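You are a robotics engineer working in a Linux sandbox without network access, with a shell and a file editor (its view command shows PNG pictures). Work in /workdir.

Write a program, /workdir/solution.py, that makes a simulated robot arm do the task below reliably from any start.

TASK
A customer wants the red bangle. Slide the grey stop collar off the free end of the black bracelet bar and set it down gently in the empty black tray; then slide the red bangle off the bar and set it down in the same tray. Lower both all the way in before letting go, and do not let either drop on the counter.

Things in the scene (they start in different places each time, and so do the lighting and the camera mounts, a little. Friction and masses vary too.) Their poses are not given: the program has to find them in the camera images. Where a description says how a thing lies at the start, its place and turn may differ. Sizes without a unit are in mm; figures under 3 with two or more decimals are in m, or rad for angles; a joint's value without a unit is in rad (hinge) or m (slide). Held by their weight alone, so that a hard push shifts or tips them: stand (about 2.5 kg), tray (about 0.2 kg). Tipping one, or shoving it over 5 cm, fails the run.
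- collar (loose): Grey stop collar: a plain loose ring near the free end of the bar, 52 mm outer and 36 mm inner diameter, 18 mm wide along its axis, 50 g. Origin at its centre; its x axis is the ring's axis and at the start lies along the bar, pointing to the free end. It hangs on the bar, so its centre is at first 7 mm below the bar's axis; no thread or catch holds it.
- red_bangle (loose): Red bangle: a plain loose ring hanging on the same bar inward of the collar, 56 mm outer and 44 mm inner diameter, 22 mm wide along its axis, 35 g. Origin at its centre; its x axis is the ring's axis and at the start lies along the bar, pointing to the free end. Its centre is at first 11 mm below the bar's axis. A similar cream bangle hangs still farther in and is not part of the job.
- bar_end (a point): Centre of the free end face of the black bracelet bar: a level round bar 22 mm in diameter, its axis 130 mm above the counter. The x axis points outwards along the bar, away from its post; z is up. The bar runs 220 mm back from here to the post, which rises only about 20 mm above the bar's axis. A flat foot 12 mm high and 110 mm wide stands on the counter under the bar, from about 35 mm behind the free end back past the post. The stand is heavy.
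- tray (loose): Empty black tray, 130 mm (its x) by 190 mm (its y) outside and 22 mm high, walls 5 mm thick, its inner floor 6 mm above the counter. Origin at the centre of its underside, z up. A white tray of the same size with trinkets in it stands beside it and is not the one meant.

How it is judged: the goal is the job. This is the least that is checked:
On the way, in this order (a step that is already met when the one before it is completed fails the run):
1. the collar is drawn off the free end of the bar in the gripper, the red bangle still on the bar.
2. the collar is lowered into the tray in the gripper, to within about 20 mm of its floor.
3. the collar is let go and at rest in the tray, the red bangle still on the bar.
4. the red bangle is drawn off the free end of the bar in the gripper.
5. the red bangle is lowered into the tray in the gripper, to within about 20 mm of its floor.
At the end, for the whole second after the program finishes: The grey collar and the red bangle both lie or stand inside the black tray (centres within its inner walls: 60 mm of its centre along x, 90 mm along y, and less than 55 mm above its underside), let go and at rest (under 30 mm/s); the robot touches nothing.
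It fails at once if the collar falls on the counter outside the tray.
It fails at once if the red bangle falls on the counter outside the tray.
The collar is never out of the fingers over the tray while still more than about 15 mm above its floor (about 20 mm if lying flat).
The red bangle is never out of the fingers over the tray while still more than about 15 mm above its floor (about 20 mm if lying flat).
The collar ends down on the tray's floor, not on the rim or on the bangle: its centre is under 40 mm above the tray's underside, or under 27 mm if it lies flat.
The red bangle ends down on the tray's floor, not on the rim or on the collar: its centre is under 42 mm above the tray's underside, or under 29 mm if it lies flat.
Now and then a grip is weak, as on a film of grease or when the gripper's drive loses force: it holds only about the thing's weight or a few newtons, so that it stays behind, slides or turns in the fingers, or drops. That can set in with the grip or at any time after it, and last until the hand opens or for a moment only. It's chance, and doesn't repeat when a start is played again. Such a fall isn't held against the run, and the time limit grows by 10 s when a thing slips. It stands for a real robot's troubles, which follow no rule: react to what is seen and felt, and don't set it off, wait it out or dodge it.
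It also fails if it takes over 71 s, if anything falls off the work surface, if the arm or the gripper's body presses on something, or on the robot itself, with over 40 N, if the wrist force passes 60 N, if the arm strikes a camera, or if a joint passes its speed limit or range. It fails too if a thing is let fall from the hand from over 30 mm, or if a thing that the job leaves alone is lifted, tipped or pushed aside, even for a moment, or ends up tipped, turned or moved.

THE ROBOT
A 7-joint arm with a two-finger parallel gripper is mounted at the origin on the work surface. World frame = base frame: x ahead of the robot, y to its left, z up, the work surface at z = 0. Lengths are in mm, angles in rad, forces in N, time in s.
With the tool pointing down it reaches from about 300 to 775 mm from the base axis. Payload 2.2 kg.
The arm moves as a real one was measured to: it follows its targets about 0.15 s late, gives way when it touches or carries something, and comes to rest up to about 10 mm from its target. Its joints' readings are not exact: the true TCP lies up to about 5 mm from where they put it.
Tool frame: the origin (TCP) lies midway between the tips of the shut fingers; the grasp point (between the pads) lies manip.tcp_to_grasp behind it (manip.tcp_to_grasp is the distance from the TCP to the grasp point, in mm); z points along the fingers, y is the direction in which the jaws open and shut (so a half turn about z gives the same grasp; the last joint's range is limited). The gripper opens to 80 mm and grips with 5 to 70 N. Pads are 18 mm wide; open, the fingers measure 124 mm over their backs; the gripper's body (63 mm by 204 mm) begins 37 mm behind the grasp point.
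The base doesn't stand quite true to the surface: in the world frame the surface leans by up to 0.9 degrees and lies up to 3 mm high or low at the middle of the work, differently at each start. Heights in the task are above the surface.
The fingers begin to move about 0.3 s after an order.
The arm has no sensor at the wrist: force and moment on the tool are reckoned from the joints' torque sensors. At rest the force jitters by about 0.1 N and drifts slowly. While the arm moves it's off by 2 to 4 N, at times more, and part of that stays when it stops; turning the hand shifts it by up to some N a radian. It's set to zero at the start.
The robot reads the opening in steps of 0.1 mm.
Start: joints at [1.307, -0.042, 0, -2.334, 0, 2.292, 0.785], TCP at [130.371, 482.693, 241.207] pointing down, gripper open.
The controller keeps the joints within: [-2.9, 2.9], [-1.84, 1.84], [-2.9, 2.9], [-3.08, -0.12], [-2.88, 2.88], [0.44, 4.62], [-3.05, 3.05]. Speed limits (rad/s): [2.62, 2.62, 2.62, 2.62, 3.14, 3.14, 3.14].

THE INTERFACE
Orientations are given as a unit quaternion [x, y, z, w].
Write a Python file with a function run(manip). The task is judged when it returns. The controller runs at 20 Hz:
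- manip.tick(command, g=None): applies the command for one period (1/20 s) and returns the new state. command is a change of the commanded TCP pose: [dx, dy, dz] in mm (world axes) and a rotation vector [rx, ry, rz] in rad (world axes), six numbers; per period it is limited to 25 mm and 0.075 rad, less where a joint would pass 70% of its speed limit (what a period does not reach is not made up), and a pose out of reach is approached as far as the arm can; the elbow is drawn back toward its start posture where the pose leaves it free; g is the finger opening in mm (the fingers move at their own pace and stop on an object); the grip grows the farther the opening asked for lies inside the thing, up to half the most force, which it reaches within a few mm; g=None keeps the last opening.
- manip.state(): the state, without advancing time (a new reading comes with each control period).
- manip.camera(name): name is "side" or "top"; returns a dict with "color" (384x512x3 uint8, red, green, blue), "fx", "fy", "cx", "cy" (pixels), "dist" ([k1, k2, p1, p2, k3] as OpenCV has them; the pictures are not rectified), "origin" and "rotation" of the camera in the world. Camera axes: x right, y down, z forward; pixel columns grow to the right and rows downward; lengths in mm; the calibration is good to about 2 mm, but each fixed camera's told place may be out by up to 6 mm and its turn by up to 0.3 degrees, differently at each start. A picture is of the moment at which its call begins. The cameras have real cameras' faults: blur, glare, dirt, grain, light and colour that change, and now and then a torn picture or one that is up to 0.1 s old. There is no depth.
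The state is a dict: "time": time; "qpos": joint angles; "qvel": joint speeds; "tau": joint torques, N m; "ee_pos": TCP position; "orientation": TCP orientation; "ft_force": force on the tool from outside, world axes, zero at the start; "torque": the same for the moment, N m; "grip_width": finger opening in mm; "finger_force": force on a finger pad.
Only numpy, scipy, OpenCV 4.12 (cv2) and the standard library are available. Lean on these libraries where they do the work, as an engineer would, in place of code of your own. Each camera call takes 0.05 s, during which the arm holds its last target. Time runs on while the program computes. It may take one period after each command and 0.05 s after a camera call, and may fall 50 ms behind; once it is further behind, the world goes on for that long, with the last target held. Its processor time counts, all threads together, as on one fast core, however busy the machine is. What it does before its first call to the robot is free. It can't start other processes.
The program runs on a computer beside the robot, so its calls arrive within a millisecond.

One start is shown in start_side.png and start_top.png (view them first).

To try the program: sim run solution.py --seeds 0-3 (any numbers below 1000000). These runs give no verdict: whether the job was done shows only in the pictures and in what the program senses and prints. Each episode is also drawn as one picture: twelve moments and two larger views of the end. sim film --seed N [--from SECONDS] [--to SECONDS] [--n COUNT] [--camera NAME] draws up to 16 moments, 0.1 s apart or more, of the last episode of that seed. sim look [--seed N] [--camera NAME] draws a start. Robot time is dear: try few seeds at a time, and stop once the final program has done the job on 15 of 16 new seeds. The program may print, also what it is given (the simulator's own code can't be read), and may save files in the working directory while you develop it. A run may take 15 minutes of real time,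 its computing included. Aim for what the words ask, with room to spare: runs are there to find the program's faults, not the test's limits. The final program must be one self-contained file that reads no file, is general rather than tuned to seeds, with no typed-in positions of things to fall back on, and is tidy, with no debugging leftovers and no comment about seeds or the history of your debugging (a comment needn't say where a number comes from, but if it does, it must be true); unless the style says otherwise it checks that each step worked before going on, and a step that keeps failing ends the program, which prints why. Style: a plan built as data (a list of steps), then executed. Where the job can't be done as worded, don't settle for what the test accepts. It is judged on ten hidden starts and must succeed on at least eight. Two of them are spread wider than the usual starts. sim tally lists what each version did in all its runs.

View /workdir/start_side.png

View /workdir/start_top.png

```bash
cd /workdir; ls -la; sim --help; sim run --help; sim look --help; sim film --help; nproc; python3 -c "import cv2,scipy,numpy;print(cv2.__version__,scipy.__version__,numpy.__version__)"
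```

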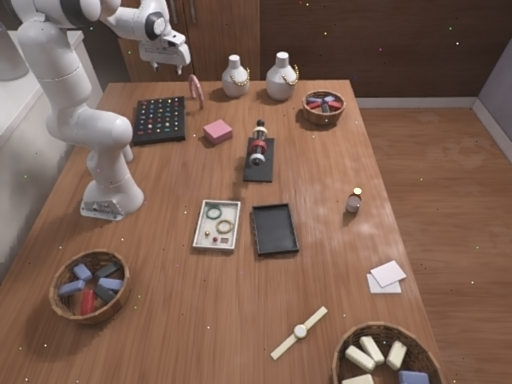

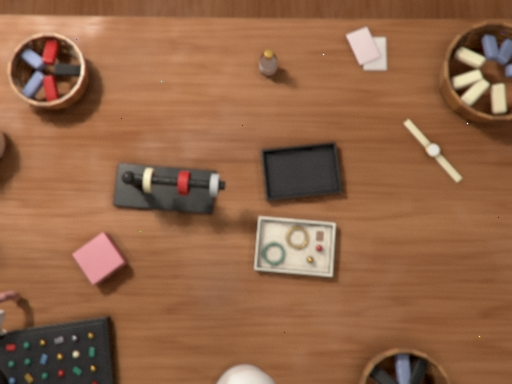

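```text
total 480
drwxr-xr-x  3 agent agent   4096 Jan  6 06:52 .
drwxr-xr-x 23 root  root    4096 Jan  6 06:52 ..
drwxr-xr-x  2 agent agent   4096 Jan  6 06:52 pics
-rw-r--r--  1 agent agent 226637 Jan  1  1970 start_side.png
-rw-r--r--  1 agent agent 249492 Jan  1  1970 start_top.png
usage: sim [-h] {run,look,film,tally} ...

positional arguments:
  {run,look,film,tally}

options:
  -h, --help            show this help message and exit
usage: sim run [-h] [--seeds SEEDS] [--film] program

positional arguments:
  program

options:
  -h, --help     show this help message and exit
  --seeds SEEDS
  --film
usage: sim look [-h] [--seed SEED] [--camera CAMERA]

options:
  -h, --help       show this help message and exit
  --seed SEED
  --camera CAMERA
usage: sim film [-h] [--seed SEED] [--from START] [--to STOP] [--n N]
                [--camera CAMERA]

options:
  -h, --help       show this help message and exit
  --seed SEED
  --from START
  --to STOP
  --n N
  --camera CAMERA
4
4.12.0 1.16.1 2.3.5
```

```bash
cd /workdir; mkdir -p data; cat > cap.py <<'E'
import numpy as np, pickle, time, os
def run(manip):
    d={'side':[], 'top':[]}
    for i in range(4):
        for n in d: d[n].append(manip.camera(n))
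    s=manip.state()
    k=len(os.listdir('/workdir/data'))
    pickle.dump(d,open(f'/workdir/data/c{os.getpid()}_{time.time_ns()}.pkl','wb'))
    print(manip.tcp_to_grasp, [a for a in dir(manip) if not a.startswith('_')], s)
    for n in d: print(n,{k:v for k,v in d[n][0].items() if k!='color'})
E
sim run cap.py --seeds 0-5; ls data pics
```

```text
seed 0: ran (1.7 s)
  peaks (forces smoothed over 0.04 s; joint_speed as a share of its limit): {'wrist_N': 0.03, 'joint_speed': 0.0}
  printed:
    8.8 ['Unreachable', 'camera', 'state', 'tcp_to_grasp', 'tick'] {'time': 0.4, 'qpos': array([ 1.30690210e+00, -4.22568595e-02,  9.82981578e-05, -2.33638949e+00,
           -1.09643458e-06,  2.29233773e+00,  7.85400582e-01]), 'qvel': array([ 0.00019674, -0.00050761, -0.00027153,  0.00042624,  0.00066602,
           -0.00015879,  0.00036885]), 'tau': array([ -0.08536937, -27.10752721,  -0.1409936 ,  21.31071888,
             0.49059357,   2.50269686,   0.11549332]), 'ee_pos': array([130.14887973, 481.86977816, 240.52212857]), 'orientation': array([ 7.93961227e-01,  6.07967733e-01, -7.11027398e-04,  5.47598701e-04]), 'ft_force': array([-0.07505398, -0.3679734 ,  0.09910878]), 'torque': array([-0.07112392,  0.03138906,  0.01465218]), 'finger_force': 0.0, 'grip_width': 80.496}
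    side {'fx': 340.928, 'fy': 340.928, 'cx': 255.5, 'cy': 191.5, 'dist': array([-0.05,  0.06,  0.  ,  0.  ,  0.  ]), 'origin': array([ 511.57999168, -803.55965905,  937.51636706]), 'rotation': array([ 0.93126875,  0.00936717, -0.00094924, -0.36421129])}
    top {'fx': 489.92, 'fy': 489.92, 'cx': 255.5, 'cy': 189.47333333333333, 'dist': array([0.0297, 0.    , 0.    , 0.    , 0.    ]), 'origin': array([ 303.86290566,  -40.88020247, 1228.01049509]), 'rotation': array([-0.70166145,  0.70720808, -0.0592348 ,  0.06339701])}
seed 1: ran (1.7 s)
  peaks (forces smoothed over 0.04 s; joint_speed as a share of its limit): {'wrist_N': 0.02, 'joint_speed': 0.0}
  printed:
    8.8 ['Unreachable', 'camera', 'state', 'tcp_to_grasp', 'tick'] {'time': 0.4, 'qpos': array([ 1.30690004e+00, -4.22537666e-02,  9.95931783e-05, -2.33638110e+00,
           -1.64985685e-06,  2.29233833e+00,  7.85396538e-01]), 'qvel': array([ 0.00028448, -0.00061346,  0.00023133,  0.00032211,  0.00030177,
            0.00028683,  0.00053962]), 'tau': array([ -0.42032384, -26.81204154,  -0.45827945,  21.26418835,
             0.47506822,   2.41025738,   0.10889331]), 'ee_pos': array([130.1501731 , 481.87284661, 240.52424546]), 'orientation': array([ 7.93960123e-01,  6.07969180e-01, -7.08544940e-04,  5.45990778e-04]), 'ft_force': array([ 0.00384055,  0.1328475 , -0.08601832]), 'torque': array([0.00606133, 0.00028978, 0.01615363]), 'finger_force': 0.0, 'grip_width': 80.496}
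    side {'fx': 340.928, 'fy': 340.928, 'cx': 255.5, 'cy': 191.5, 'dist': array([-0.05,  0.06,  0.  ,  0.  ,  0.  ]), 'origin': array([ 522.78004202, -780.59026531,  955.95395216]), 'rotation': array([ 0.93488913, -0.00941328, -0.01350996, -0.35455773])}
    top {'fx': 489.92, 'fy': 489.92, 'cx': 255.5, 'cy': 189.47333333333333, 'dist': array([0.0297, 0.    , 0.    , 0.    , 0.    ]), 'origin': array([ 301.54145203,  -19.02880462, 1248.8080546 ]), 'rotation': array([-0.69740593,  0.71163105, -0.05945862,  0.06058789])}
seed 2: ran (1.7 s)
  peaks (forces smoothed over 0.04 s; joint_speed as a share of its limit): {'wrist_N': 0.03, 'joint_speed': 0.0}
  printed:
    8.8 ['Unreachable', 'camera', 'state', 'tcp_to_grasp', 'tick'] {'time': 0.4, 'qpos': array([ 1.30689884e+00, -4.22598171e-02,  9.86468074e-05, -2.33638836e+00,
            2.37227119e-06,  2.29233735e+00,  7.85399740e-01]), 'qvel': array([ 0.00061542, -0.00049219,  0.00053212, -0.00016301,  0.00035297,
            0.00043226,  0.00011961]), 'tau': array([  0.06502708, -27.17816004,   0.02849413,  21.22559827,
             0.44890243,   2.40293043,   0.0685017 ]), 'ee_pos': array([130.15010119, 481.87012693, 240.52405779]), 'orientation': array([ 7.93962556e-01,  6.07966000e-01, -7.10343822e-04,  5.45443840e-04]), 'ft_force': array([ 0.12524092, -0.29701342, -0.10476884]), 'torque': array([ 0.01804976,  0.02952649, -0.00843878]), 'finger_force': 0.0, 'grip_width': 80.496}
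    side {'fx': 340.928, 'fy': 340.928, 'cx': 255.5, 'cy': 191.5, 'dist': array([-0.05,  0.06,  0.  ,  0.  ,  0.  ]), 'origin': array([ 504.61280907, -787.57251911,  969.03253169]), 'rotation': array([ 0.93756622,  0.00354263,  0.00566567, -0.34774262])}
    top {'fx': 489.92, 'fy': 489.92, 'cx': 255.5, 'cy': 189.47333333333333, 'dist': array([0.0297, 0.    , 0.    , 0.    , 0.    ]), 'origin': array([ 294.16633548,  -16.12136304, 1250.77962905]), 'rotation': array([ 0.70978991, -0.69858869,  0.06929256, -0.05805742])}
seed 3: ran (1.7 s)
  peaks (forces smoothed over 0.04 s; joint_speed as a share of its limit): {'wrist_N': 0.04, 'joint_speed': 0.0}
  printed:
    8.8 ['Unreachable', 'camera', 'state', 'tcp_to_grasp', 'tick'] {'time': 0.4, 'qpos': array([ 1.30689828e+00, -4.22567153e-02,  8.44543878e-05, -2.33638671e+00,
           -3.31639845e-06,  2.29234294e+00,  7.85400972e-01]), 'qvel': array([ 1.64926729e-05, -2.81977325e-04, -8.79197788e-04,  5.28516884e-04,
           -6.82568180e-04, -2.66895243e-04,  2.65318727e-04]), 'tau': array([  0.23426017, -26.97856739,   0.22930836,  21.07702308,
             0.46724029,   2.39094544,   0.09221939]), 'ee_pos': array([130.15815828, 481.86962855, 240.52371012]), 'orientation': array([ 7.93966270e-01,  6.07961153e-01, -7.07588605e-04,  5.45636241e-04]), 'ft_force': array([-0.26249562, -0.05460461,  0.15233165]), 'torque': array([-0.01610432,  0.01555919,  0.0121202 ]), 'finger_force': 0.0, 'grip_width': 80.496}
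    side {'fx': 340.928, 'fy': 340.928, 'cx': 255.5, 'cy': 191.5, 'dist': array([-0.05,  0.06,  0.  ,  0.  ,  0.  ]), 'origin': array([ 476.89938819, -775.90562446,  936.2863258 ]), 'rotation': array([ 0.9344701 ,  0.00822479,  0.00852384, -0.35584453])}
    top {'fx': 489.92, 'fy': 489.92, 'cx': 255.5, 'cy': 189.47333333333333, 'dist': array([0.0297, 0.    , 0.    , 0.    , 0.    ]), 'origin': array([ 291.88736535,  -25.29531464, 1247.44871765]), 'rotation': array([ 0.71262348, -0.69681002,  0.05292054, -0.06183035])}
seed 4: ran (1.7 s)
  peaks (forces smoothed over 0.04 s; joint_speed as a share of its limit): {'wrist_N': 0.03, 'joint_speed': 0.0}
  printed:
    8.8 ['Unreachable', 'camera', 'state', 'tcp_to_grasp', 'tick'] {'time': 0.4, 'qpos': array([ 1.30689917e+00, -4.22536764e-02,  9.74789924e-05, -2.33638258e+00,
            7.34118920e-07,  2.29233710e+00,  7.85397080e-01]), 'qvel': array([-0.00011153, -0.00098588,  0.00031131,  0.00036379, -0.00029452,
            0.00015246, -0.0003209 ]), 'tau': array([ -0.14090514, -26.78345698,  -0.20075769,  21.31904103,
             0.4991945 ,   2.4171454 ,   0.0891432 ]), 'ee_pos': array([130.15112615, 481.87167048, 240.52345698]), 'orientation': array([ 7.93961672e-01,  6.07967154e-01, -7.10227862e-04,  5.46095553e-04]), 'ft_force': array([ 0.15830371, -0.14838095,  0.03981633]), 'torque': array([-0.00866489, -0.02658231,  0.00475192]), 'finger_force': 0.0, 'grip_width': 80.496}
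    side {'fx': 340.928, 'fy': 340.928, 'cx': 255.5, 'cy': 191.5, 'dist': array([-0.05,  0.06,  0.  ,  0.  ,  0.  ]), 'origin': array([ 535.11944412, -805.94319441,  975.0231428 ]), 'rotation': array([ 0.93384099,  0.03024882, -0.01616879, -0.35604015])}
    top {'fx': 489.92, 'fy': 489.92, 'cx': 255.5, 'cy': 189.47333333333333, 'dist': array([0.0297, 0.    , 0.    , 0.    , 0.    ]), 'origin': array([ 298.13599045,  -29.84291939, 1254.62826729]), 'rotation': array([ 0.70815904, -0.70059059,  0.05762135, -0.06605593])}
seed 5: ran (1.7 s)
  peaks (forces smoothed over 0.04 s; joint_speed as a share of its limit): {'wrist_N': 0.03, 'joint_speed': 0.0}
  printed:
    8.8 ['Unreachable', 'camera', 'state', 'tcp_to_grasp', 'tick'] {'time': 0.4, 'qpos': array([ 1.30690062e+00, -4.22619085e-02,  9.85268422e-05, -2.33638982e+00,
            8.29847608e-07,  2.29233538e+00,  7.85400285e-01]), 'qvel': array([-2.92061221e-06,  2.21509551e-04, -2.34312528e-04, -5.95664713e-04,
           -4.29182966e-04,  3.50007905e-05,  9.20738787e-04]), 'tau': array([ -0.12579933, -27.2167889 ,  -0.17276184,  21.21898592,
             0.48658708,   2.45862742,   0.14799432]), 'ee_pos': array([130.14923726, 481.8694909 , 240.52430065]), 'orientation': array([ 7.93961905e-01,  6.07966850e-01, -7.10522437e-04,  5.46307501e-04]), 'ft_force': array([ 0.0138531 , -0.18273495, -0.03151259]), 'torque': array([-0.06329836, -0.00190393,  0.03334797]), 'finger_force': 0.0, 'grip_width': 80.496}
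    side {'fx': 340.928, 'fy': 340.928, 'cx': 255.5, 'cy': 191.5, 'dist': array([-0.05,  0.06,  0.  ,  0.  ,  0.  ]), 'origin': array([ 494.19563229, -797.00520765,  950.42394596]), 'rotation': array([ 0.93069158, -0.01005144, -0.00532289, -0.36562798])}
    top {'fx': 489.92, 'fy': 489.92, 'cx': 255.5, 'cy': 189.47333333333333, 'dist': array([0.0297, 0.    , 0.    , 0.    , 0.    ]), 'origin': array([ 296.33516839,  -24.15735116, 1236.78374808]), 'rotation': array([-0.6990026 ,  0.7100891 , -0.06164226,  0.05804371])}
6 run
data:
c2660_1799218399613937939.pkl
c2662_1799218400155319813.pkl
c878_1799218392941439429.pkl
c881_1799218392879314437.pkl
c882_1799218393044268822.pkl
c884_1799218392881549932.pkl

pics:
```

```bash
cd /workdir; cat > v.py <<'E'
import pickle,glob,cv2,numpy as np
from scipy.spatial.transform import Rotation as R
def proj(c,P):
    Rm=R.from_quat(c['rotation']).as_matrix()
    p=(np.atleast_2d(P)-c['origin'])@Rm
    K=np.array([[c['fx'],0,c['cx']],[0,c['fy'],c['cy']],[0,0,1]])
    return cv2.projectPoints(p,np.zeros(3),np.zeros(3),K,c['dist'])[0][:,0]
ox=[511.58,522.78,504.61,476.9,535.12,494.2]
D={}
for f in glob.glob('data/c*.pkl'):
    d=pickle.load(open(f,'rb')); i=np.argmin(abs(np.array(ox)-d['side'][0]['origin'][0])); D[i]=d
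    pickle.dump(d,open(f'data/s{i}.pkl','wb'))
for n in ['top','side']:
    im=[D[i][n][0]['color'][:,:,::-1] for i in range(6)]
    cv2.imwrite(f'all_{n}.png',np.vstack([np.hstack(im[:3]),np.hstack(im[3:])]))
E
python3 v.py; rm data/c*
```

View /workdir/all_top.png

View /workdir/all_side.png

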